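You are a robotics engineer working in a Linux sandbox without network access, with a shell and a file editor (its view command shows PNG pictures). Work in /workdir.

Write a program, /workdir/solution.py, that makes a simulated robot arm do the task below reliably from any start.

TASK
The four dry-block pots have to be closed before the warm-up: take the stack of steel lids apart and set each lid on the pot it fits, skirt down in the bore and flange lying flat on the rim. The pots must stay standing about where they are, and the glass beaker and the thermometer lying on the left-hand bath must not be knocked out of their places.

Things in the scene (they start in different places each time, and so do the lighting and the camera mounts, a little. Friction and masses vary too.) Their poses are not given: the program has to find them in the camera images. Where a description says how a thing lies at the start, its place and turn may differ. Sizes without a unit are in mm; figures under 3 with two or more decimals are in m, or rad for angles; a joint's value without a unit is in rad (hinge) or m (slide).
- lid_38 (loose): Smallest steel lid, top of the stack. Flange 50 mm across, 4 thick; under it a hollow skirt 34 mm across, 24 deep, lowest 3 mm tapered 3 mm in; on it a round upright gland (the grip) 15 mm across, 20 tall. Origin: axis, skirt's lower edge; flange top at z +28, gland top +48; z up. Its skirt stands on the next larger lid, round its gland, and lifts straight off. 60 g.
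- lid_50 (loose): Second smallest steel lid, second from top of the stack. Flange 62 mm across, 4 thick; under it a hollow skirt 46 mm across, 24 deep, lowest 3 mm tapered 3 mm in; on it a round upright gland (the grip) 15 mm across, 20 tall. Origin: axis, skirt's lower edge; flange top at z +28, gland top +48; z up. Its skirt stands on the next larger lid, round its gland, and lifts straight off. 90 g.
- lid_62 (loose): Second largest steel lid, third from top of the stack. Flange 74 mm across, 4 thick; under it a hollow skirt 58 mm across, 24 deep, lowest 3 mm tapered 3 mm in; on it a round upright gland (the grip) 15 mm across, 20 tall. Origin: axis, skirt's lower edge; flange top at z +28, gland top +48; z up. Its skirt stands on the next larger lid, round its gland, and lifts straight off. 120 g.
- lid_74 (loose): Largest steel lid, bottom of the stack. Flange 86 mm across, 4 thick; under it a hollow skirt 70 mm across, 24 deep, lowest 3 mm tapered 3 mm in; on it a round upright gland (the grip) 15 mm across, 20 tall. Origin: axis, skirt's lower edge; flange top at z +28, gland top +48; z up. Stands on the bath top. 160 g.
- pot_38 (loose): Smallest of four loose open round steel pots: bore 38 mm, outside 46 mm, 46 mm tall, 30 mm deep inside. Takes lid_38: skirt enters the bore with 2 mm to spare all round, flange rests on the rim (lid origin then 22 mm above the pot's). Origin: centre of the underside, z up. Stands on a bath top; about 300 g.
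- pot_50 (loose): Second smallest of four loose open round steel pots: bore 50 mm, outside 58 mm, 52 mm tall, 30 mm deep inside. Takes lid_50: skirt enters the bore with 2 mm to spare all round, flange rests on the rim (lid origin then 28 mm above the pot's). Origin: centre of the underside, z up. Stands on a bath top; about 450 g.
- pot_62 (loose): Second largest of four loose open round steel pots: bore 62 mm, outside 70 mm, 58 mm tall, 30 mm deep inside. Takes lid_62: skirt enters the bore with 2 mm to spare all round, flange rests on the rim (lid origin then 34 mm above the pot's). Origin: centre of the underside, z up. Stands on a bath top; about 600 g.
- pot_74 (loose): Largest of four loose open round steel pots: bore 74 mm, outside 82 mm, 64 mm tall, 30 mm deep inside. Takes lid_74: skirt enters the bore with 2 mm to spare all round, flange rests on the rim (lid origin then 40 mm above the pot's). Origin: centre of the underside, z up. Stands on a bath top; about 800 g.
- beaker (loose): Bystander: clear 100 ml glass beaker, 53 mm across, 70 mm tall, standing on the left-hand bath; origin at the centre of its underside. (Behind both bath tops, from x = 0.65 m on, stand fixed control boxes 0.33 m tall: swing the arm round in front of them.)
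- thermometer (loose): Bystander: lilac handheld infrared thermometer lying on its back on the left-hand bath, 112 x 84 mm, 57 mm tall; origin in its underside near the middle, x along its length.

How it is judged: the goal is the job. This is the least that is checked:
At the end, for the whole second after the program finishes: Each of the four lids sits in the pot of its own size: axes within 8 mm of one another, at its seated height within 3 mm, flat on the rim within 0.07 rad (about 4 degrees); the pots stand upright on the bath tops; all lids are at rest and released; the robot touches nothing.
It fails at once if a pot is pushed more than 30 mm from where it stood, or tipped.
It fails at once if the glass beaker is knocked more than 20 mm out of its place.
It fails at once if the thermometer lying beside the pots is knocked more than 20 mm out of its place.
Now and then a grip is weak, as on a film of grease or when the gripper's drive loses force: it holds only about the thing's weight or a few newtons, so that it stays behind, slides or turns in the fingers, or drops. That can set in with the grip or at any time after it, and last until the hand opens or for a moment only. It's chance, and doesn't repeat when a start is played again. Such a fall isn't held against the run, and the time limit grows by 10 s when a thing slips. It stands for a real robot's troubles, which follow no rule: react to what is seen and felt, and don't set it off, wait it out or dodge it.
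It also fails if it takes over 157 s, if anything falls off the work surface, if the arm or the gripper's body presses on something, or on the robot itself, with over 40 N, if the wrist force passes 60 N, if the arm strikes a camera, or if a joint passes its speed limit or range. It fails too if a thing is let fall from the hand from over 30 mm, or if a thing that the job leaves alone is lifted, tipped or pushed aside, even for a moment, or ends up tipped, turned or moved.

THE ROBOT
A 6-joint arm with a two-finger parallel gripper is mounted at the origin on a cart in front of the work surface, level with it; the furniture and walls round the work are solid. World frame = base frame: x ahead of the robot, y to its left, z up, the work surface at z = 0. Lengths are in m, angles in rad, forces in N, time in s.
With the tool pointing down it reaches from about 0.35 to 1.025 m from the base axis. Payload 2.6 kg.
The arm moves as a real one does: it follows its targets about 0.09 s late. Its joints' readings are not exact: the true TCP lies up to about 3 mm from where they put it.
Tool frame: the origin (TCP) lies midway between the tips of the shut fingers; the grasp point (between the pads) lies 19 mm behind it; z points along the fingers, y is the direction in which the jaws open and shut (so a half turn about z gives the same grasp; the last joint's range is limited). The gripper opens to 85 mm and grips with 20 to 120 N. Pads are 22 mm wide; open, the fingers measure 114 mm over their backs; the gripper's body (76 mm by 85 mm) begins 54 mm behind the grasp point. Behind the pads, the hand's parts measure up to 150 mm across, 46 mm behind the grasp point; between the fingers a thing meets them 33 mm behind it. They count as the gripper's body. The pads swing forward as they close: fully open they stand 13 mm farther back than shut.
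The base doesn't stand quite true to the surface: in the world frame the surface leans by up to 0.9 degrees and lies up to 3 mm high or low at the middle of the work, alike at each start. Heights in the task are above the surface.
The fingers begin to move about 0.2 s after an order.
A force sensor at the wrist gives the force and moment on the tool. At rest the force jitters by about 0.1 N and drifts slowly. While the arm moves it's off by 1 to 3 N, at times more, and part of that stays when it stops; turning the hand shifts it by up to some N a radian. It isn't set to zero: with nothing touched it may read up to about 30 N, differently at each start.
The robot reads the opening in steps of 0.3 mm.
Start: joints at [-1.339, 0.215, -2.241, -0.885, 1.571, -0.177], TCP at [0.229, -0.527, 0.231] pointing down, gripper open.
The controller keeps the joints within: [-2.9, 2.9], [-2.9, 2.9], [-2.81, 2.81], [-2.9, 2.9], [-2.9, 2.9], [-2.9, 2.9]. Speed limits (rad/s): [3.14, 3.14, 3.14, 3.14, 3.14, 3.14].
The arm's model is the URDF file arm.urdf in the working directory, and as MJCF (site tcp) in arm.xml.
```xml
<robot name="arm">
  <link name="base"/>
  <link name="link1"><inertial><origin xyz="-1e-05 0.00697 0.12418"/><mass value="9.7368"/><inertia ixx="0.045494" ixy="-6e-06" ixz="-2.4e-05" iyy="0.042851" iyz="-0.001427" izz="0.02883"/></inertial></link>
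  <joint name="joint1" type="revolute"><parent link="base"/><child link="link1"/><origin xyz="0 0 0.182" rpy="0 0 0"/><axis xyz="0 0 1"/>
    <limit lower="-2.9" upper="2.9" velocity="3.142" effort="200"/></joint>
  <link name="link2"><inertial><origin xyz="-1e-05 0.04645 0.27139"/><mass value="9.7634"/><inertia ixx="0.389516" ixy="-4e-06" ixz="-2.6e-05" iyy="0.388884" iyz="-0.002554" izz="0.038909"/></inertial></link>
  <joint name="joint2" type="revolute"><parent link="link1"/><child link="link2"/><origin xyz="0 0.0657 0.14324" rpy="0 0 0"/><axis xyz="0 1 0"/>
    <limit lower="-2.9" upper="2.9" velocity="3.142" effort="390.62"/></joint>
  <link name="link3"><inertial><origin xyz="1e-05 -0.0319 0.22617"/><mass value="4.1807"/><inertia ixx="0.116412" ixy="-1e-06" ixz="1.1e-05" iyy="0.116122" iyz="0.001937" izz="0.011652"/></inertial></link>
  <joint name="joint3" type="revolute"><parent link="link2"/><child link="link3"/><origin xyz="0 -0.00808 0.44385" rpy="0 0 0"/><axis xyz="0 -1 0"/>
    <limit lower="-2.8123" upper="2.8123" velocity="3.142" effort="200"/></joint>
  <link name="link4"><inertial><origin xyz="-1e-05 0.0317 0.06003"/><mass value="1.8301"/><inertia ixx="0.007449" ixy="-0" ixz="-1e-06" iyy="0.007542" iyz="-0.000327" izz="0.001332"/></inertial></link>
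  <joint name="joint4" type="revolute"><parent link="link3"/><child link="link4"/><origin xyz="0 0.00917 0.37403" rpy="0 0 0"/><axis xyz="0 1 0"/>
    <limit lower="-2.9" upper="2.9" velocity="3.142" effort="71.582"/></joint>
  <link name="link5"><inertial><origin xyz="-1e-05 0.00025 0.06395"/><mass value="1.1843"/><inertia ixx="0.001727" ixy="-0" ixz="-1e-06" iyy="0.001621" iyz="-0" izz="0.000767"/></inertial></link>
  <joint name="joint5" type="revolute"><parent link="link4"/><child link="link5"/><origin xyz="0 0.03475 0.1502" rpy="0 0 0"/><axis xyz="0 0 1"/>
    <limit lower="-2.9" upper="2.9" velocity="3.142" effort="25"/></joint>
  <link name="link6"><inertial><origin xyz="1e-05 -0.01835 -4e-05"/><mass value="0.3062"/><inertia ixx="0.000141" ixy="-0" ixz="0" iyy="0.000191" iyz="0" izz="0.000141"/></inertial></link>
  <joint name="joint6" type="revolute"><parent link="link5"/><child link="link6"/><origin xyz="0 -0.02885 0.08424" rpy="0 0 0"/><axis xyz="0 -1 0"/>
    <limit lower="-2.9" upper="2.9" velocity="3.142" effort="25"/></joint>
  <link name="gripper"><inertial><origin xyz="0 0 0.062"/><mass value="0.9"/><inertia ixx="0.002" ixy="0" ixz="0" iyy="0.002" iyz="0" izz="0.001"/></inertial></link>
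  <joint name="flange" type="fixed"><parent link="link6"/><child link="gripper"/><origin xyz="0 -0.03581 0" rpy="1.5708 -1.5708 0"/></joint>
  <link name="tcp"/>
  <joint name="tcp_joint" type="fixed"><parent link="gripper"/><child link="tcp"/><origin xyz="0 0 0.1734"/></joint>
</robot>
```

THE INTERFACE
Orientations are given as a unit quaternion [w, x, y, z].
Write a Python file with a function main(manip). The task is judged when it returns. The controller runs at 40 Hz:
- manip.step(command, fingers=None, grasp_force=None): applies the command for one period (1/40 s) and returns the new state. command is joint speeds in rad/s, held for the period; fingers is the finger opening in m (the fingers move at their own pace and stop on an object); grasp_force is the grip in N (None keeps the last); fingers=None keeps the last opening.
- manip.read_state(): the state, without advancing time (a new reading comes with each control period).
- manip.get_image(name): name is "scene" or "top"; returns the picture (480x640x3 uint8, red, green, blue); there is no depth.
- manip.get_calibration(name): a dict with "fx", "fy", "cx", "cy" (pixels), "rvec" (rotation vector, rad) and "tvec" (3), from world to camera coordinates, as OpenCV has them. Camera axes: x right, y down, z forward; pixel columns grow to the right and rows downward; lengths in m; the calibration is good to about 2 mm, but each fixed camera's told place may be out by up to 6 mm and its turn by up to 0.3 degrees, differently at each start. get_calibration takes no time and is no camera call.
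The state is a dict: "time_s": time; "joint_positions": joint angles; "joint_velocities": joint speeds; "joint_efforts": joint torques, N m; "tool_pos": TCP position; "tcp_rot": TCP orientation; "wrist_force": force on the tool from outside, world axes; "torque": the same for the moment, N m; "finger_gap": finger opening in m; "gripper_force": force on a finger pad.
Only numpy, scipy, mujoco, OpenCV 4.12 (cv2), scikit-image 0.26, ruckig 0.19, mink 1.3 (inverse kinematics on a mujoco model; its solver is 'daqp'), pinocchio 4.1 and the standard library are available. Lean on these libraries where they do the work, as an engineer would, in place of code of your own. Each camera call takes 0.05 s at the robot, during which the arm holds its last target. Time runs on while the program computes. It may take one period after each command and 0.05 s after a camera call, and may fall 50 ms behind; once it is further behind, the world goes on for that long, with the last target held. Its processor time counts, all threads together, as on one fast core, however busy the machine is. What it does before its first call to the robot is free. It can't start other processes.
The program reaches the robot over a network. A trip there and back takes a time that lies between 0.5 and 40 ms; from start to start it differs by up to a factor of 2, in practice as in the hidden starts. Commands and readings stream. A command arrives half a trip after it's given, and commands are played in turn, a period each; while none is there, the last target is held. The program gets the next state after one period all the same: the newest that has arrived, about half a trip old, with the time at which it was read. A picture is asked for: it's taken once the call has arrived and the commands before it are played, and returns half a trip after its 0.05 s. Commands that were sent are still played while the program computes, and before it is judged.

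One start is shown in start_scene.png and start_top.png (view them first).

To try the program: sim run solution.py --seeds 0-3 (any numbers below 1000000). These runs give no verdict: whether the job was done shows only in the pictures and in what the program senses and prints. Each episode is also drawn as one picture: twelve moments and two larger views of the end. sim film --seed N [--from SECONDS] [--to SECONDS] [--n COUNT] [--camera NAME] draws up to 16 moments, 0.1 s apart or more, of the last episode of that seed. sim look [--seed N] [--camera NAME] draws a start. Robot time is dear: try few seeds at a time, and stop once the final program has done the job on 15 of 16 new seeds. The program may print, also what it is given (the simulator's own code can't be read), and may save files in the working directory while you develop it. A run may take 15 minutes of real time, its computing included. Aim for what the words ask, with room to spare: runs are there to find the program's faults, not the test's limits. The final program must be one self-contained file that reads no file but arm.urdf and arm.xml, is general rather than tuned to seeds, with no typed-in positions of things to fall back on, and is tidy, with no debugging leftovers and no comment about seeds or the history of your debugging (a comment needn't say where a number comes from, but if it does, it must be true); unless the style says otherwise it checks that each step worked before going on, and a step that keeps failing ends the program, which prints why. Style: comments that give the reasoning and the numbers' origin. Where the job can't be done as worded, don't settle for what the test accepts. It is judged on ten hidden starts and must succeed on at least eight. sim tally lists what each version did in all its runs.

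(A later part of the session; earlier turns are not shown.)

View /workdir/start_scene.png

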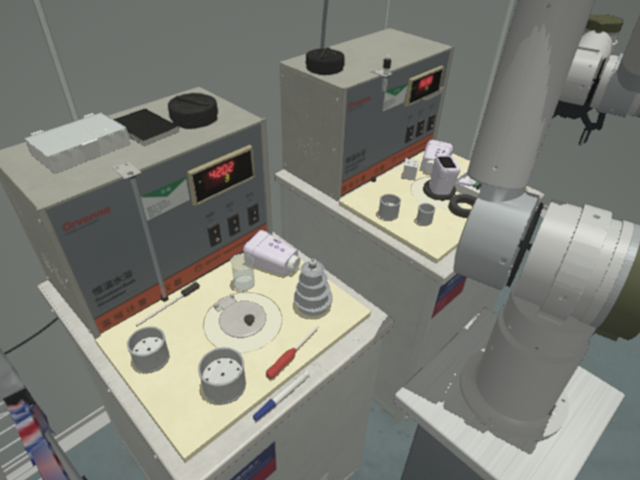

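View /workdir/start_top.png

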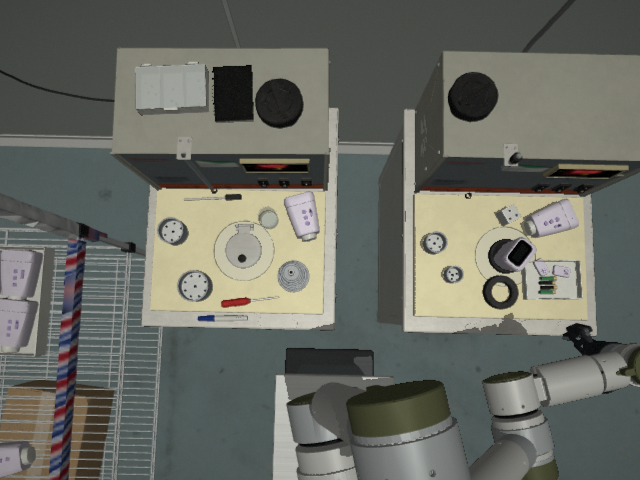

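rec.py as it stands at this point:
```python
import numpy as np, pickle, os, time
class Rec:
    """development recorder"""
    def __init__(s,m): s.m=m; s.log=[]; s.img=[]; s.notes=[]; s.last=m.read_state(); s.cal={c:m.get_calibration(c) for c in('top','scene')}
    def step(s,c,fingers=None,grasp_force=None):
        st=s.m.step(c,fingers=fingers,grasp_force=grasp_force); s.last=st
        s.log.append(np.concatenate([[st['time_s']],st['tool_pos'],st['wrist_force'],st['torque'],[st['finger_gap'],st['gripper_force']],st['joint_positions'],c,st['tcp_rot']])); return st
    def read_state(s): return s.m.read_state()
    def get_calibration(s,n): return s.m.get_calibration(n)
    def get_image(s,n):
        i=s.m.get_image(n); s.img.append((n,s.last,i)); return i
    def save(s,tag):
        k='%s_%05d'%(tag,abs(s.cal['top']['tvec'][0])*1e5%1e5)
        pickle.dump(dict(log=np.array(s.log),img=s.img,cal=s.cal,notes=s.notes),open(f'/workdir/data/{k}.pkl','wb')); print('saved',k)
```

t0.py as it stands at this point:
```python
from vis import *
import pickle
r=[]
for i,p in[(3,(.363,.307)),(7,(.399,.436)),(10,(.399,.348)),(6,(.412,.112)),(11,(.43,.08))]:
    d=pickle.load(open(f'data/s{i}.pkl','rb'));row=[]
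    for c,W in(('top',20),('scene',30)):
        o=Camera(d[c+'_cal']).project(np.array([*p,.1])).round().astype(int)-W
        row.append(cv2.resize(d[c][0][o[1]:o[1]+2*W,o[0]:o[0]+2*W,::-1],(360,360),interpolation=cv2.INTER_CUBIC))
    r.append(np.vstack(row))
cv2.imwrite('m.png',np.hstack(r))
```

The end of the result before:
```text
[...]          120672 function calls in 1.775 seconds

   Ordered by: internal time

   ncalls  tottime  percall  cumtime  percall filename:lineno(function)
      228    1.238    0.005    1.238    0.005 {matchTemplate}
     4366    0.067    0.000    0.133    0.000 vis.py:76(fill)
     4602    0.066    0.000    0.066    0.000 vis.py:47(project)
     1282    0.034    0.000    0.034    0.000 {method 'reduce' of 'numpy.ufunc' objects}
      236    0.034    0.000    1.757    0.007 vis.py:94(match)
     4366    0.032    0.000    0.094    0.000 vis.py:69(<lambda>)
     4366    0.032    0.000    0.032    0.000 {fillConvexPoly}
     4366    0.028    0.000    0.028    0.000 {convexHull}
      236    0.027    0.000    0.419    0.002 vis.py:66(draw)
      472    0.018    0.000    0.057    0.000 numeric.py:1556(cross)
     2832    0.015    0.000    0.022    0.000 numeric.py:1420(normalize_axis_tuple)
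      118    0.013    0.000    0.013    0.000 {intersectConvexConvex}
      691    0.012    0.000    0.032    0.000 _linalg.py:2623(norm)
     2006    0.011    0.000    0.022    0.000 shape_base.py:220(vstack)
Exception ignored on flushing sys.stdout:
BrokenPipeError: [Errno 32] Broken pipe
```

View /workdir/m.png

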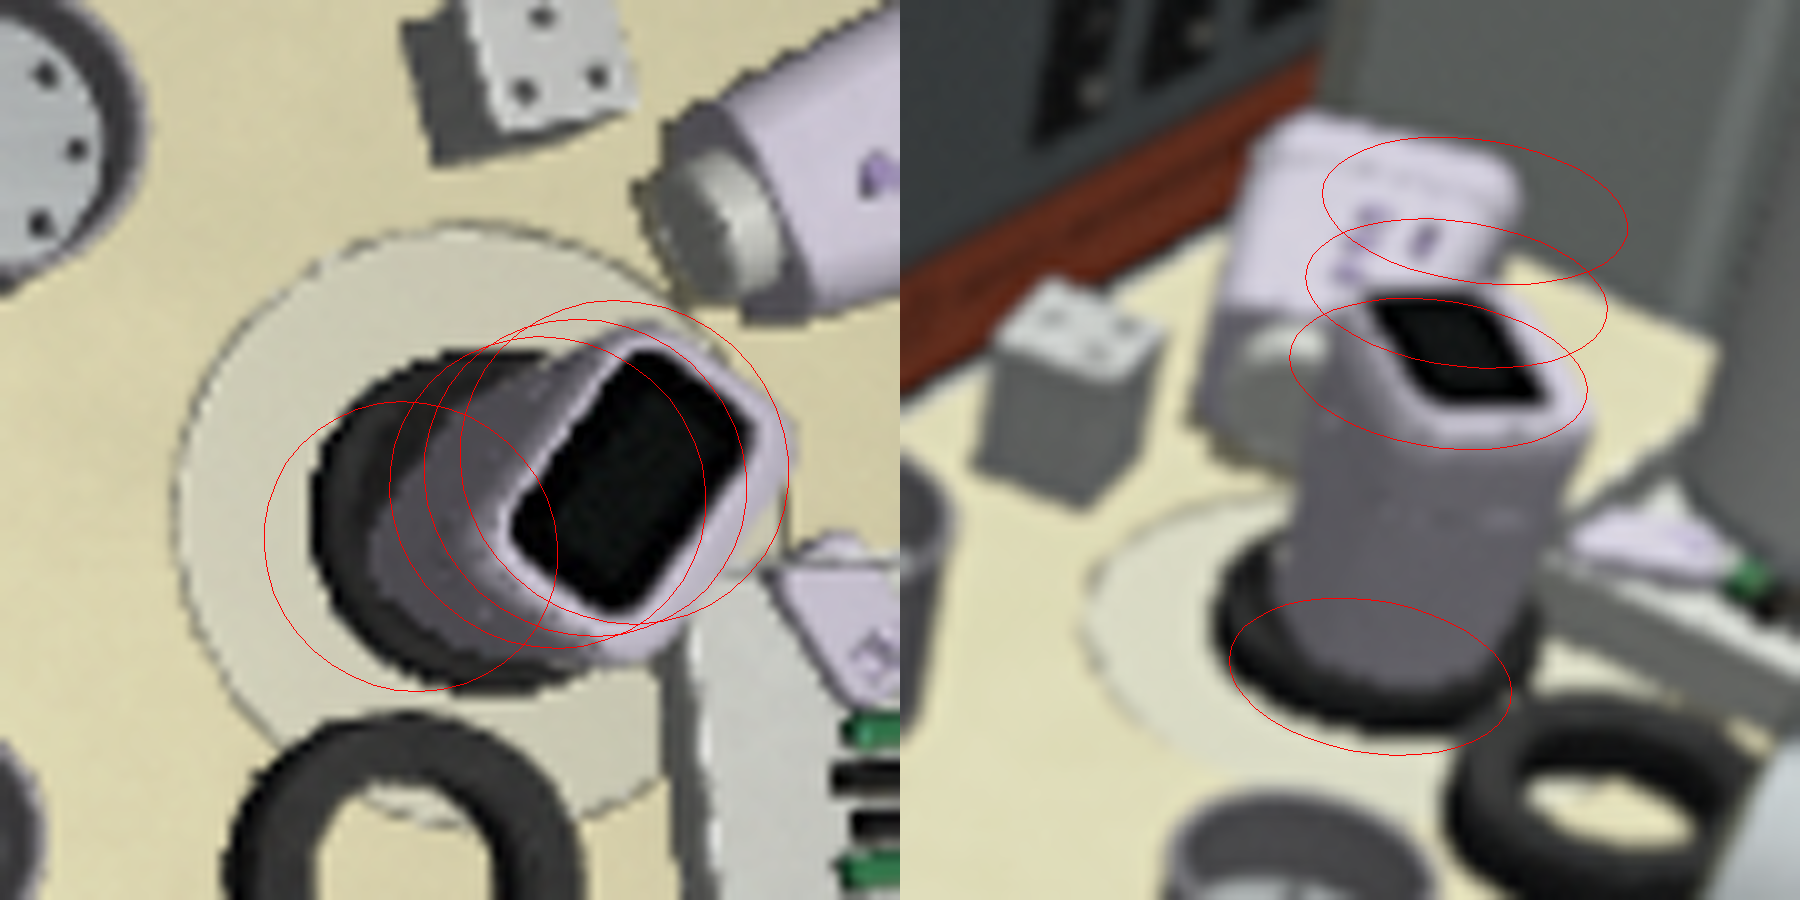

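```bash
cd /workdir; cat > solution.py <<'E'
"""Take the stack of steel lids apart and seat each lid in the pot of its size.

A lid goes in when its axis is within 5 mm of the pot's (2 mm clearance, 3 mm
taper), but the cameras' told poses can put a thing 10 mm out. So:

1. The pots and the stack are found by matching drawings of them to both pictures.
2. The cameras are tied to the arm. The hand feels the height of the top lid's
   gland and centres it with crossed grips; the top camera then sees it at a
   place that the arm knows. Every seated lid adds another such point.
3. Each lid is gripped by its gland, carried over everything, and lowered until
   the wrist feels contact. The depth tells whether that is the seat or the rim.
4. The arm moves aside and looks. A lid that stayed behind, fell or is not in
   its seat is found again and picked up from where it lies.

Units are m, rad, N and s; a size is a pot's bore in mm. Sizes and limits come
from the task's description unless a comment says otherwise.
"""
import itertools
from collections import namedtuple

import cv2
import mujoco
import numpy as np
from scipy.optimize import least_squares
from scipy.spatial.transform import Rotation

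cv2.setNumThreads(1)  # All threads' time is counted, so more threads gain nothing.

UP = np.array([0.0, 0.0, 1.0])
SIZES = (38, 50, 62, 74)  # From the top of the stack down.
POT_HEIGHT = {38: 0.046, 50: 0.052, 62: 0.058, 74: 0.064}
POT_DEPTH = 0.030
SKIRT, FLANGE_TOP, GLAND_TOP = 0.024, 0.028, 0.048  # Above a lid's origin.
GLAND_RADIUS = 0.0075
BOX_X = 0.65  # Front of the control boxes.
ATTEMPTS = 4  # Per step, before the program gives up.

Pose = namedtuple("Pose", "pos axis")  # Of a lid: its origin and the way its gland points.


class Failure(Exception):
    """The job cannot go on; the message says why."""


def unit(v):
    return v / np.linalg.norm(v)


def tilt_of(axis):
    """The rotation vector that takes UP to this axis."""
    normal = np.array([-axis[1], axis[0], 0.0])
    return normal * np.arccos(np.clip(axis[2], -1, 1)) / max(np.linalg.norm(normal), 1e-9)


def turn(rotvec):
    return cv2.Rodrigues(np.array(rotvec, float))[0]


# ------------------------------------------------------------------ Vision

# Grey levels for the drawings, judged from the pictures. The match uses the
# direction of edges, so their order matters far more than their values.
HOLE, WALL, EDGE, FACE, PALE, BATH = 20, 85, 125, 160, 200, 215
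RING = np.array([[np.cos(a), np.sin(a), 0.0] for a in np.arange(40) * np.pi / 20])

Drum = namedtuple("Drum", "radius bottom top side_shade top_shade")
# Coaxial drums from the bottom up; the height on the axis of the point whose pixel
# a match reports; the radius of an open bore; the shade of what lies behind.
Shape = namedtuple("Shape", "drums mark bore ground", defaults=(None, BATH))


def lid_drums(size, z=0.0):
    r = size / 2000
    return [Drum(r - 0.002, z + 0.002, z + SKIRT, WALL, WALL),
            Drum(r + 0.006, z + SKIRT, z + FLANGE_TOP, EDGE, FACE),
            Drum(GLAND_RADIUS, z + FLANGE_TOP, z + GLAND_TOP, WALL, PALE),
            # The pictures show a dark hole about 6 mm across in the gland's top.
            Drum(0.003, z + GLAND_TOP, z + GLAND_TOP, HOLE, HOLE)]


def open_pot(size):
    r, h = size / 2000, POT_HEIGHT[size]
    return Shape([Drum(r + 0.004, 0.0, h, WALL, FACE)], h - POT_DEPTH / 2, bore=r)


def closed_pot(size):
    h = POT_HEIGHT[size]
    return Shape(open_pot(size).drums + lid_drums(size, h - SKIRT)[1:], h)


def stack_level(size):
    """Height of a lid's origin in the stack."""
    return FLANGE_TOP * sum(other > size for other in SIZES)


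STACK = Shape([d for s in SIZES[::-1] for d in lid_drums(s, stack_level(s))], 0.080)
GLAND = Shape(lid_drums(SIZES[0])[2:], GLAND_TOP, ground=FACE)


def slopes(image):
    return (cv2.Sobel(image, cv2.CV_32F, 1, 0, scale=1 / 8),
            cv2.Sobel(image, cv2.CV_32F, 0, 1, scale=1 / 8))


class Camera:
    """A pinhole camera whose told pose can be corrected."""

    def __init__(self, told):
        self.focal = np.array([told["fx"], told["fy"]])
        self.centre = np.array([told["cx"], told["cy"]])
        self.told_rot = turn(told["rvec"])
        self.told_eye = -self.told_rot.T @ np.ravel(told["tvec"])
        self.correct(np.zeros(3), np.zeros(3))

    def correct(self, shift, rotvec):
        self.eye = self.told_eye + shift
        self.rot = self.told_rot @ turn(rotvec)

    def project(self, points):
        q = (points - self.eye) @ self.rot.T
        return self.focal * q[..., :2] / q[..., 2:] + self.centre

    def at_height(self, pixel, z):
        """The point at height z that is seen at this pixel."""
        ray = np.append((pixel - self.centre) / self.focal, 1.0) @ self.rot
        return self.eye + ray * (z - self.eye[2]) / ray[2]


class Picture:
    """A camera picture, prepared for matching drawn shapes to it."""

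    def __init__(self, camera, rgb):
        self.camera = camera
        # The square root lifts edges in shadow, and the soft normalisation lets
        # faint and strong edges count nearly alike, whatever the lighting.
        self.grey = 16 * np.sqrt(cv2.cvtColor(rgb.astype(np.float32), cv2.COLOR_RGB2GRAY))
        self.edges = {}
        for zoom in (1, 2):
            gx, gy = slopes(cv2.resize(self.grey, None, fx=zoom, fy=zoom,
                                       interpolation=cv2.INTER_CUBIC))
            size = cv2.magnitude(gx, gy) + 6 / zoom
            self.edges[zoom] = (gx / size, gy / size)

    def draw(self, shape, pos, axis, zoom):
        """The shape as this camera would see it: (top left pixel, patch)."""
        ring = RING @ turn(tilt_of(axis)).T

        def circle(radius, z):
            return self.camera.project(pos + z * axis + radius * ring)

        ends = [(circle(d.radius, d.bottom), circle(d.radius, d.top)) for d in shape.drums]
        outline = np.reshape(ends, (-1, 2))
        corner = np.floor(outline.min(0)).astype(int) - 3
        width, height = np.ceil(outline.max(0)).astype(int) + 4 - corner
        fine = 4 * zoom
        canvas = np.full((height * fine, width * fine), shape.ground, np.uint8)

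        def fill(pixels, shade):
            points = np.rint(((pixels - corner + 0.5) * fine - 0.5) * 16).astype(np.int32)
            cv2.fillConvexPoly(canvas, cv2.convexHull(points), shade, shift=4)

        from_above = (self.camera.eye - pos) @ axis > 0
        for (low, high), drum in list(zip(ends, shape.drums))[::1 if from_above else -1]:
            fill(np.vstack([low, high]), drum.side_shade)
            fill(*((high, drum.top_shade) if from_above else (low, WALL)))
        if shape.bore:
            rim = shape.drums[0].top
            mouth, floor = circle(shape.bore, rim), circle(shape.bore, rim - POT_DEPTH)
            fill(mouth, WALL)
            area, seen = cv2.intersectConvexConvex(np.float32(mouth), np.float32(floor))
            if area > 0:
                fill(seen[:, 0], PALE)
                hole = circle(0.0025, rim - POT_DEPTH)  # Seen in the middle of each floor.
                if cv2.pointPolygonTest(seen, tuple(hole.mean(0)), False) > 0:
                    fill(hole, HOLE)
        patch = cv2.resize(canvas, (width * zoom, height * zoom), interpolation=cv2.INTER_AREA)
        return corner, cv2.GaussianBlur(np.float32(patch), (0, 0), 0.5 * zoom)

    def match(self, shape, pos, reach, axis=UP, zoom=2):
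        """Best fit within `reach` pixels of pos: (score up to 1, pixel of the mark)."""
        corner, patch = self.draw(shape, pos, axis, zoom)
        expected = self.camera.project(pos + shape.mark * axis)
        left, upper = (corner - reach) * zoom
        lower, right = np.add(patch.shape, (upper, left)) + 2 * reach * zoom
        rows, columns = self.edges[zoom][0].shape
        if min(left, upper) < 0 or right > columns or lower > rows:
            return 0.0, expected
        drawn = slopes(patch)
        score = sum(cv2.matchTemplate(seen[upper:lower, left:right], part, cv2.TM_CCORR)
                    for seen, part in zip(self.edges[zoom], drawn)) / cv2.magnitude(*drawn).sum()
        column, row = np.add(cv2.minMaxLoc(score[1:-1, 1:-1])[3], 1)

        def vertex(a, b, c):
            return np.clip(0.5 * (a - c) / min(a - 2 * b + c, -1e-9), -1, 1)

        shift = np.array([column + vertex(*score[row, column - 1:column + 2]),
                          row + vertex(*score[row - 1:row + 2, column])])
        return float(score[row, column]), expected + shift / zoom - reach


class Site:
    """What the cameras know: their corrected poses, the surface and the latest pictures."""

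    # Measured on trial pictures: a pot or gland in view scores about 0.5 to 0.75,
    # other things in the top picture mostly under 0.4.
    MATCH = 0.4

    def __init__(self, manip):
        self.manip = manip
        self.cameras = [Camera(manip.get_calibration(name)) for name in ("top", "scene")]
        self.plane = np.zeros(3)
        self.points = []     # First guesses at the landmarks' places.
        self.sightings = []  # (landmark, camera, pixel, its error)
        self.heights = []    # (landmark, height above the surface)
        self.touches = []    # (landmark, place according to the arm, its error)
        self.look()

    def look(self):
        self.top, self.scene = (Picture(camera, self.manip.get_image(name))
                                for camera, name in zip(self.cameras, ("top", "scene")))

    def surface(self, pos):
        """Height of the surface; the plane is referred to the middle of the work."""
        return self.plane @ [1.0, pos[0] - 0.48, pos[1]]

    def locate(self, shape, near, reach, level=0.0):
        """Score and origin of an upright shape that stands `level` above the surface."""
        pos = np.append(near[:2], self.surface(near) + level)
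        score, pixel = self.top.match(shape, pos, reach)
        mark = self.top.camera.at_height(pixel, pos[2] + shape.mark)
        return score, mark - shape.mark * UP

    def search(self, shape, taken, scene_reach):
        """The best place for a shape on the surface, away from the places taken."""
        rough = []
        # Tiles of 70 mm (26 pixels), over which the perspective hardly changes.
        for x, y in itertools.product(np.arange(0.33, BOX_X, 0.07), np.arange(-0.7, 0.7, 0.07)):
            score, pixel = self.top.match(shape, np.array([x, y, 0.0]), 16, zoom=1)
            pos = self.top.camera.at_height(pixel, shape.mark)
            if all(np.linalg.norm((pos - other)[:2]) > 0.045 for other in taken):
                rough.append((score, pos))
        fine = []
        for _, near in sorted(rough, key=lambda r: -r[0])[:16]:
            score, pos = self.locate(shape, near, 3)
            fine.append((score + self.scene.match(shape, pos, scene_reach)[0], score, pos))
        return max(fine, key=lambda f: f[0])[1:]

    def survey(self):
        """Find the four pots and the stack: ({size: origin}, origin)."""
        pots = {}
        for size in SIZES[::-1]:
            shape = open_pot(size)
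            score, pots[size] = self.search(shape, pots.values(), 10)
            if score < self.MATCH:
                raise Failure(f"pot_{size} is not in view (best match {score:.2f})")
            self.add_landmark(shape, pots[size], 0.0, scene_reach=10)
        # The pots bring the two cameras into line, which narrows the search for
        # the stack, whose edges are fainter.
        self.adjust()
        pots = {size: self.locate(open_pot(size), pots[size], 6)[1] for size in SIZES}
        _, stack = self.search(STACK, pots.values(), 3)
        return pots, stack

    def add_landmark(self, shape, pos, level, scene_reach=0, touched=None):
        """Note where a shape is seen and, as (origin, error), where the arm had it."""
        index = len(self.points)
        self.points.append(pos + shape.mark * UP)
        self.heights.append((index, level + shape.mark))
        self.sightings.append((index, self.top.camera, self.top.match(shape, pos, 3)[1], 0.2))
        if scene_reach:
            score, pixel = self.scene.match(shape, pos, scene_reach)
            if score > self.MATCH:  # Otherwise something hides it.
                self.sightings.append((index, self.scene.camera, pixel, 0.25))
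        if touched:
            self.touches.append((index, touched[0] + shape.mark * UP, touched[1]))

    def adjust(self):
        """Fit the cameras' poses, the surface and the landmarks to all that is noted."""
        # The expected errors are about half the limits given for the cameras
        # (6 mm, 0.3 degrees) and for the surface (3 mm, 0.9 degrees).
        spread = np.array(2 * (3 * [0.003] + 3 * [0.0025]) + [0.002, 0.008, 0.008])

        def misfit(x):
            errors = x[:15] * spread
            for camera, error in zip(self.cameras, errors[:12].reshape(2, 2, 3)):
                camera.correct(*error)
            self.plane = errors[12:]
            points = self.points + 0.005 * x[15:].reshape(-1, 3)
            return np.concatenate(
                [x[:15], [(points[i, 2] - self.surface(points[i]) - h) / 0.0004
                          for i, h in self.heights]]
                + [(camera.project(points[i]) - pixel) / e for i, camera, pixel, e in self.sightings]
                + [(points[i] - place) / e for i, place, e in self.touches])

        start = np.zeros(15 + 3 * len(self.points))
        misfit(least_squares(misfit, start, loss="soft_l1", f_scale=2.0, ftol=1e-4).x)

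    def changes_since(self, before):
        """Boxes (centre pixel, half size) round lid-sized changes in the top picture."""
        changed = np.uint8(np.abs(cv2.blur(self.top.grey - before.grey, (3, 3))) > 6)
        changed = cv2.morphologyEx(changed, cv2.MORPH_CLOSE, np.ones((5, 5), np.uint8))
        boxes = []
        for left, upper, width, height, area in cv2.connectedComponentsWithStats(changed)[2][1:]:
            centre = np.array([left + width / 2, upper + height / 2])
            x, y, _ = self.top.camera.at_height(centre, 0.03)
            if area > 25 and 0.27 < x < BOX_X + 0.03 and abs(y) < 0.7:
                boxes.append((centre, min(max(width, height) // 2, 40)))
        return boxes

    def find_lid(self, size, before, others):
        """The pose of a lid that has moved since `before`, or None. It may lie any way up."""
        drums = lid_drums(size)
        shapes = [Shape(drums, FLANGE_TOP), Shape(drums, FLANGE_TOP, ground=FACE)]
        axes = [turn([tilt * np.cos(a), tilt * np.sin(a), 0]) @ UP
                for tilt, count in ((0, 1), (0.35, 6), (0.75, 8), (1.2, 14), (2.5, 8))
                for a in np.arange(count) * 2 * np.pi / count]
        camera = self.top.camera
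        found = []
        for centre, half in self.changes_since(before):
            rough = []
            for shape, axis in itertools.product(shapes, axes):
                pos = camera.at_height(centre, 0.05) - FLANGE_TOP * axis
                rough.append((*self.top.match(shape, pos, half + 2, axis, zoom=1), shape, axis))
            for _, pixel, shape, axis in sorted(rough, key=lambda r: -r[0])[:4]:
                found.append(self.fit_lid(shape, pixel, axis))
        found = [(score, pose) for score, pose in found if score > 1.5 * self.MATCH
                 and all(np.linalg.norm(pose.pos - other) > 0.012 for other in others)]
        return max(found, key=lambda f: f[0])[1] if found else None

    def fit_lid(self, shape, pixel, axis):
        """Refine a lid seen at a top pixel against both pictures: (summed score, pose)."""
        camera = self.top.camera

        def fit(pixel, z, axis, reach):
            pos = camera.at_height(pixel, z) - FLANGE_TOP * axis
            top_score, pixel = self.top.match(shape, pos, 2, axis)
            scene_score, seen = self.scene.match(shape._replace(ground=BATH), pos, reach, axis)
            # The scene camera tells how far along the top camera's ray the lid is.
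            a, b = (self.scene.camera.project(camera.at_height(pixel, h)) for h in (z, z + 0.01))
            z += 0.01 * (seen - a) @ (b - a) / ((b - a) @ (b - a))
            return top_score + scene_score, pixel, z, axis

        floor = self.surface(camera.at_height(pixel, 0.0))
        best = max((fit(pixel, floor + z, axis, 3) for z in np.arange(0.028, 0.125, 0.014)),
                   key=lambda f: f[0])
        for step in (0.2, 0.12, 0.07, 0.04):
            _, pixel, z, axis = best
            sideways = RING[::10] @ turn(tilt_of(axis)).T
            best = max((fit(pixel, z, unit(axis + step * s), 2) for s in [0 * UP, *sideways]),
                       key=lambda f: f[0])
        score, pixel, z, axis = best
        return score, Pose(camera.at_height(pixel, z) - FLANGE_TOP * axis, axis)


# ------------------------------------------------------------------ Arm

DT = 1 / 40
START_JOINTS = (-1.339, 0.215, -2.241, -0.885, 1.571, -0.177)
GRIP_FORCE = 60.0
CONTACT = 5.0  # Above the 1 to 3 N by which the sensor is off while the arm moves.
CREEP = 0.012  # Contacts measured about 8 N/mm: stopping 0.15 s late adds some 14 N at most.


class Arm:
    """Cartesian moves of the hand: TCP position, yaw, and tilt from pointing down.

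    At yaw 0 the jaws open along the world's y.
    """

    def __init__(self, manip):
        self.manip = manip
        self.model = mujoco.MjModel.from_xml_path("arm.xml")
        self.data = mujoco.MjData(self.model)
        self.state = manip.read_state()
        # The speeds are summed onto the controller's target, which begins at the
        # given start joints; the first readings lie a few mm of sag below that.
        self.joints = np.array(START_JOINTS)
        self.pos, rot = self.forward(self.joints)
        self.yaw = np.arctan2(rot[1, 0], rot[0, 0])
        self.tilt = np.zeros(3)
        self.opening = None
        self.parked = (self.pos.copy(), self.yaw)

    def forward(self, joints):
        self.data.qpos[:] = joints
        mujoco.mj_kinematics(self.model, self.data)
        return self.data.site_xpos[0].copy(), self.data.site_xmat[0].reshape(3, 3).copy()

    def tick(self):
        """Send one period's joint speeds towards the hand's target."""
        want = turn(self.tilt) @ turn(self.yaw * UP) @ np.diag([1.0, -1.0, -1.0])
        joints, jacobian = self.joints.copy(), np.zeros((6, 6))
        for _ in range(2):
            pos, rot = self.forward(joints)
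            mujoco.mj_comPos(self.model, self.data)
            mujoco.mj_jacSite(self.model, self.data, jacobian[:3], jacobian[3:], 0)
            error = np.append(self.pos - pos, Rotation.from_matrix(want @ rot.T).as_rotvec())
            joints += np.linalg.solve(jacobian, error)
        if np.any(np.abs(joints) > self.model.jnt_range[:, 1] - 0.005):
            raise Failure(f"the hand cannot reach {self.pos.round(3)} within the joints' ranges")
        speeds = (joints - self.joints) / DT
        speeds /= max(1.0, np.abs(speeds).max() / 2.6)  # The limit is 3.14 rad/s.
        self.joints = self.joints + speeds * DT
        self.state = self.manip.step(speeds, fingers=self.opening, grasp_force=GRIP_FORCE)

    @property
    def tcp(self):
        return np.array(self.state["tool_pos"])

    @property
    def wrench(self):
        return np.append(self.state["wrist_force"], self.state["torque"])

    @property
    def holding(self):
        """The 15 mm gland reads about 12.4 mm when squeezed; empty fingers shut."""
        return 0.008 < self.state["finger_gap"] < 0.020

    def rest(self, seconds):
        """Hold still; returns the mean wrench of the last 0.15 s."""
        readings = []
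        for _ in range(round(seconds / DT)):
            self.tick()
            readings.append(self.wrench)
        return np.mean(readings[-6:], axis=0)

    def fingers(self, opening):
        self.opening = opening
        self.rest(0.65)  # 0.2 s before they move, then 0.3 s for 45 mm as measured.

    def nearest_yaw(self, yaw, pos):
        """This grasp or its half turn: the nearer one that the last joint can reach."""
        bearing = np.arctan2(pos[1], pos[0])
        options = [y for y in yaw + np.pi * np.arange(-2, 3) if abs(y - bearing) < 2.45]
        return min(options, key=lambda y: abs(y - self.yaw))

    def move(self, pos, yaw=None, axis=None, speed=0.35):
        """A minimum-jerk move through free space, straight unless the base is in the way."""
        start = np.array([*self.pos, self.yaw, *self.tilt])
        goal = np.array([*pos, self.yaw if yaw is None else self.nearest_yaw(yaw, pos),
                         *(self.tilt if axis is None else tilt_of(axis))])
        way = goal - start
        length = np.linalg.norm(way[:3])
        # The elbow meets its limit about 0.35 m from the base: bow outwards past it.
        share = np.linspace(0.05, 0.95, 19)
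        line = start[:2] + np.outer(share, way[:2])
        radius = np.linalg.norm(line, axis=1)
        keep_out = min(0.39, np.hypot(*start[:2]), np.hypot(*goal[:2]))
        bow = unit(line[radius.argmin()]) * max(0.0, *((keep_out - radius) / (share - share**2)))
        # A minimum-jerk move peaks at 5.8 length / duration^2, here held to 1 m/s^2.
        duration = max(length / speed, np.sqrt(5.8 * length), 0.85 * abs(way[3]),
                       2.0 * np.linalg.norm(way[4:]), 0.3)
        free = self.wrench
        for t in np.linspace(0, 1, round(duration / DT) + 1)[1:]:
            s = t**3 * (10 - 15 * t + 6 * t**2)
            now = start + s * way
            now[:2] += bow * (s - s**2)
            self.pos, self.yaw, self.tilt = now[:3], now[3], now[4:]
            self.tick()
            if np.linalg.norm((self.wrench - free)[:3]) > 30:
                raise Failure(f"the hand ran into something at {self.tcp.round(3)}")

    def approach(self, goal, slow):
        """Go straight to the goal, creeping over the last `slow` m, unless contact comes first.

        Returns the contact's wrench, or None. The speed eases into the creep with
        no stop between: sharp stops overshoot, and after a stop the joints'
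        friction pulls the hand up to 4 mm off its line for a moment.
        """
        free = self.rest(0.15)
        speed = 0.0
        while (left := np.linalg.norm(goal - self.pos)) > 1e-6:
            direction = (goal - self.pos) / left
            speed = min(speed + 0.4 * DT, 0.15, CREEP + max(left - slow, 0.0) / 0.25)
            self.pos = self.pos + direction * min(speed * DT, left)
            self.tick()
            load = self.wrench - free
            if np.linalg.norm(load[:3]) > CONTACT:
                load = self.rest(0.3) - free
                if np.linalg.norm(load[:3]) > 0.6 * CONTACT:  # Still there at rest: a contact.
                    return load
                speed = 0.0
            elif np.linalg.norm(load[:3]) < 1.5:
                free += load * DT / 0.4  # Follow the sensor's drift.
        load = self.rest(0.3) - free
        return load if np.linalg.norm(load[:3]) > CONTACT else None


# ------------------------------------------------------------------ The job

GRASP = FLANGE_TOP + 0.003  # Fingertips above the lid's origin: the pads hold 17 mm of gland.
OPEN = 0.036                # 10 mm each side of the gland, and the hand stays narrow.
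# The tallest thing passed is the stack's gland (132 mm) for the empty hand, and for a
# skirt the instrument standing on the right-hand bath (about 115 mm in the pictures).
TRAVEL = 0.170


def fits_before_box(pos, yaw):
    """Whether the hand (150 mm along the jaws, about 40 across there) clears the boxes."""
    return pos[0] + 0.075 * abs(np.sin(yaw)) + 0.020 * abs(np.cos(yaw)) < BOX_X - 0.010


def yaw_for(pos):
    """Jaws along x, narrow towards the tall neighbours at the sides, unless a box is near."""
    return np.pi / 2 if fits_before_box(pos, np.pi / 2) else 0.0


class Job:
    def __init__(self, manip):
        self.arm = Arm(manip)
        self.site = Site(manip)
        self.pots, self.stack = self.site.survey()

    def say(self, text):
        print(f"{self.arm.state['time_s']:6.1f} s  {text}")

    def above(self, pos):
        return np.append(pos[:2], self.site.surface(pos) + TRAVEL)

    def step_aside_and_look(self):
        """Rise, and look from the start pose, where the arm hides none of the work."""
        arm = self.arm
        arm.move(self.above(arm.pos))
        arm.move(*arm.parked, UP, speed=0.5)
        arm.rest(0.2)
        self.site.look()

    def lid_on_stack(self, size):
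        """The pose of the stack's top lid, from its gland."""
        score, pos = self.site.locate(GLAND, self.stack, 6, stack_level(size))
        if score < Site.MATCH:
            raise Failure(f"lid_{size} is not on top of the stack (match {score:.2f})")
        return Pose(pos, UP)

    def feel_gland(self, pos, yaw, doubt):
        """Touch an upright lid's gland with shut fingers; returns its origin's height."""
        arm = self.arm
        arm.opening = 0.0
        arm.move(self.above(pos), yaw, UP, speed=0.5)
        if arm.approach(pos + (GLAND_TOP - doubt) * UP, 2 * doubt) is None:
            raise Failure(f"no gland was felt at {pos.round(3)}")
        height = arm.tcp[2] - GLAND_TOP
        arm.move(arm.pos + 0.012 * UP)
        return height

    def reach_round_gland(self, lid):
        """Bring the open fingers down round the gland; False if something stops them."""
        arm = self.arm
        goal = lid.pos + GRASP * lid.axis
        if arm.approach(goal, 0.005) is None:
            return True
        short = (arm.tcp - goal) @ lid.axis
        arm.move(arm.pos + 0.004 * lid.axis)
        return short < 0.007  # They met the flange a little early, which will do.

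    def tie_cameras_to_arm(self):
        """Put the top lid at a place the arm knows and see where the cameras have it."""
        arm, site, size = self.arm, self.site, SIZES[0]
        pos = self.lid_on_stack(size).pos
        # A grip centres the gland along the jaws, so two at right angles centre it
        # fully. Near a box the hand cannot turn so far, and it takes more grips.
        swing = next((a for a in np.radians([45, 35, 25]) if fits_before_box(pos, a)), 0.3)
        yaws = [-swing, swing] * (1 if swing > 0.7 else 3)
        pos[2] = self.feel_gland(pos, yaws[0], 0.010)
        for yaw in yaws:
            for _ in range(ATTEMPTS):
                arm.fingers(0.044)  # Room for the cameras' error, not yet corrected.
                arm.move(arm.pos, yaw)
                if arm.tcp[2] > pos[2] + GLAND_TOP and not self.reach_round_gland(Pose(pos, UP)):
                    raise Failure("the fingers do not pass the top lid's gland")
                arm.fingers(0.0)
                if arm.holding:
                    break
            else:
                raise Failure("the fingers do not close on the top lid's gland")
        held = np.append(arm.tcp[:2], pos[2])
        arm.fingers(OPEN)
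        self.step_aside_and_look()
        site.add_landmark(GLAND, self.lid_on_stack(size).pos, stack_level(size),
                          touched=(held, 0.0006))
        site.adjust()
        self.stack = held
        self.pots = {s: site.locate(open_pot(s), pos, 6)[1] for s, pos in self.pots.items()}
        self.say(f"cameras corrected by {np.round(1000 * (held - pos)[:2], 1)} mm")

    def pick(self, lid):
        """Grip a lid's gland and raise it, upright, to travelling height."""
        arm = self.arm
        arm.opening = OPEN
        grasp = lid.pos + GRASP * lid.axis
        ready = grasp + 0.04 * lid.axis
        arm.move(self.above(ready), yaw_for(ready), lid.axis, speed=0.5)
        if lid.axis[2] < 1:
            arm.move(ready, speed=0.1)
        if not self.reach_round_gland(lid):
            return False
        arm.fingers(0.0)
        if not arm.holding:
            return False
        if lid.axis[2] < 1:
            arm.move(ready, speed=0.05)
        arm.move(self.above(arm.pos), axis=UP, speed=0.12)
        return arm.holding

    def insert(self, size):
        """Carry the lid to its pot and lower it. Returns its origin if it was felt to seat."""
        arm, pot = self.arm, self.pots[size]
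        arm.move(self.above(pot), yaw_for(pot), speed=0.25)
        seat = pot + (POT_HEIGHT[size] - SKIRT + GRASP) * UP
        slow = SKIRT + 0.012
        for _ in range(2 * ATTEMPTS):
            if not arm.holding:
                return None
            load = arm.approach(seat - 0.006 * UP, slow)
            if load is None or not arm.holding:
                return None
            short = arm.tcp[2] - seat[2]
            if short < 0.012:  # The rim stops a skirt 21 to 24 mm short.
                return arm.tcp - GRASP * UP
            # The moment about the skirt's lower edge shows on which side it rests on
            # the rim. The sensor sits at the flange, 173.4 mm behind the TCP.
            moment = load[3:] + np.cross((0.1734 + GRASP) * UP, load[:3])
            step = 0.004 * unit(np.array([moment[1], -moment[0], 0.0]))
            self.say(f"lid_{size} stops {1000 * short:.0f} mm short; "
                     f"moving it by {np.round(1000 * step[:2], 1)} mm")
            arm.move(arm.pos + 0.010 * UP)
            arm.move(arm.pos + step)
            seat = seat + step
        return None

    def seen_seated(self, size):
        """The lid's origin if the top picture shows it centred on its pot, else None."""
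        site = self.site
        score, pot = site.locate(closed_pot(size), self.pots[size], 5)
        gland_score, pos = site.locate(GLAND, pot, 3, POT_HEIGHT[size] - SKIRT)
        centred = np.linalg.norm((pos - pot)[:2]) < 0.004
        return pos if centred and min(score, gland_score) > Site.MATCH else None

    def find_again(self, size, before, last):
        """Where a lid lies after an attempt that did not seat it."""
        site = self.site
        if not site.changes_since(before):
            return last
        others = [self.pots[s] + (POT_HEIGHT[s] - SKIRT) * UP for s in SIZES if s < size]
        others += [np.append(self.stack[:2], site.surface(self.stack) + stack_level(s))
                   for s in SIZES if s > size]
        lid = site.find_lid(size, before, others)
        if lid is None:
            raise Failure(f"lid_{size} is nowhere to be seen")
        tilt = np.degrees(np.arccos(lid.axis[2]))
        self.say(f"lid_{size} lies at {lid.pos.round(3)}, tilted by {tilt:.0f} degrees")
        if tilt > 40:
            raise Failure(f"lid_{size} has fallen over")
        if tilt < 8:
            return Pose(lid.pos + GLAND_TOP * (lid.axis - UP), UP)
        return lid

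    def close_pot(self, size):
        arm, site = self.arm, self.site
        lid = self.lid_on_stack(size)
        for attempt in range(ATTEMPTS):
            score, pot = site.locate(open_pot(size), self.pots[size], 8)
            if score > Site.MATCH:  # Otherwise the lid lies on it.
                self.pots[size] = pot
            before = site.top
            felt = self.insert(size) if self.pick(lid) else None
            arm.fingers(OPEN)
            self.step_aside_and_look()
            seen = self.seen_seated(size)
            if felt is not None and seen is not None:
                self.say(f"lid_{size} is seated")
                if attempt == 0:  # Its place in the fingers is then known well enough.
                    site.add_landmark(GLAND, seen, POT_HEIGHT[size] - SKIRT, touched=(felt, 0.0012))
                    site.adjust()
                return
            self.say(f"lid_{size} is not seated")
            lid = self.find_again(size, before, lid)
        raise Failure(f"lid_{size} was not seated in {ATTEMPTS} attempts")


def main(manip):
    try:
        job = Job(manip)
        job.tie_cameras_to_arm()
        for size in SIZES:
            job.close_pot(size)
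        job.say("all four pots are closed")
    except Failure as failure:
        print(f"Stopped: {failure}")
E
cat > dev.py <<'E'
import sys; sys.path.insert(0,'/workdir')
import numpy as np, solution as S
from rec import Rec
np.set_printoptions(precision=1,suppress=True)
def instrument(r):
    ap=S.Arm.approach
    def approach(s,goal,slow):
        n=len(r.log);l=ap(s,goal,slow);L=np.array(r.log[n:]);k=L[:,3]<goal[2]+slow+.004
        print('      approach t=%.1f end-goal'%s.state['time_s'],(s.tcp-goal)*1e3,'maxdev',np.abs(L[k,1:3]-goal[:2]).max(0)*1e3 if k.any() else '', 'load',l if l is None else l[:3],'gf %.0f'%s.state['gripper_force'])
        return l
    S.Arm.approach=approach
    ss=S.Job.seen_seated
    def seen(s,size):
        sc,pot=s.site.locate(S.closed_pot(size),s.pots[size],5);g,p=s.site.locate(S.GLAND,pot,3,S.POT_HEIGHT[size]-S.SKIRT)
        print('      seen %.2f %.2f pot at %.3f %.3f pot moved'%(sc,g,*pot[:2]),(pot-s.pots[size])[:2]*1e3,'gland-pot',(p-pot)[:2]*1e3,'gland-tcp',(p-s.arm.last_felt)[:2]*1e3 if getattr(s.arm,'last_felt',None) is not None else '','plane',s.site.plane*1e3)
        return ss(s,size)
    S.Job.seen_seated=seen
    ins=S.Job.insert
    def insert(s,size):
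        s.arm.last_felt=f=ins(s,size);return f
    S.Job.insert=insert
    sl=S.Site.look
    def look(s):
        sl(s);r.notes.append(dict(n=len(r.img),plane=s.plane.copy(),cams=[(c.eye.copy(),c.rot.copy()) for c in s.cameras]))
    S.Site.look=look
def main(m,tag='dev'):
    r=Rec(m);instrument(r)
    try: S.main(r)
    finally: r.save(tag)
E
cat > t3.py <<'E'
import solution as S,pickle,time,numpy as np
np.set_printoptions(precision=3,suppress=True,linewidth=200)
class F:
    def __init__(s,d): s.d=d
    def get_calibration(s,n): return s.d[n+'_cal']
    def get_image(s,n): return s.d[n][0]
for i in range(12):
    t=time.time();s=S.Site(F(pickle.load(open(f'data/s{i}.pkl','rb'))));p,st=s.survey()
    print(i,np.array(list(p.values()))[:,:2].ravel(),st,s.locate(S.GLAND,st,6,.084)[0].__round__(2),s.plane,round(time.time()-t,1))
E
OMP_NUM_THREADS=1 python t3.py
```

```text
0 [ 0.468 -0.357  0.558  0.362  0.414  0.108  0.443  0.436] [ 0.394 -0.271 -0.003] 0.59 [-0.001  0.004  0.006] 4.2
1 [ 0.427  0.154  0.563  0.338  0.388 -0.306  0.477  0.422] [ 0.508 -0.272 -0.004] 0.66 [-0.     0.003  0.013] 3.9
2 [ 0.357  0.286  0.588 -0.351  0.46   0.42   0.472 -0.281] [ 0.43   0.139 -0.   ] 0.63 [-0.001  0.006  0.008] 3.6
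3 [ 0.467  0.445  0.458  0.149  0.399 -0.293  0.586 -0.322] [ 0.365  0.307 -0.   ] 0.65 [-0.     0.002  0.   ] 3.5
4 [ 0.353  0.4    0.591 -0.26   0.54   0.398  0.438  0.12 ] [ 0.377 -0.335 -0.001] 0.7 [0.    0.005 0.003] 4.0
5 [ 0.352 -0.311  0.401  0.326  0.45   0.138  0.54  -0.341] [0.442 0.421 0.001] 0.64 [0.    0.005 0.002] 3.7
6 [ 0.423 -0.292  0.395  0.442  0.54  -0.32   0.544  0.432] [0.412 0.115 0.   ] 0.55 [0.    0.006 0.006] 3.6
7 [ 0.46   0.156  0.558  0.452  0.566 -0.325  0.457 -0.294] [0.396 0.434 0.002] 0.73 [-0.001  0.005  0.008] 3.5
8 [ 0.423 -0.337  0.455  0.134  0.587 -0.401  0.539  0.371] [ 0.368  0.271 -0.   ] 0.62 [0.    0.009 0.002] 4.0
9 [ 0.424  0.144  0.371  0.439  0.538  0.433  0.534 -0.287] [ 0.421 -0.306 -0.003] 0.66 [-0.001  0.007  0.007] 3.3
10 [ 0.544  0.397  0.57  -0.319  0.42   0.115  0.423 -0.312] [0.398 0.347 0.001] 0.56 [-0.     0.008  0.006] 3.7
11 [ 0.43   0.398  0.524  0.379  0.468 -0.279  0.565 -0.329] [0.429 0.084 0.   ] 0.65 [-0.     0.     0.006] 3.8
```

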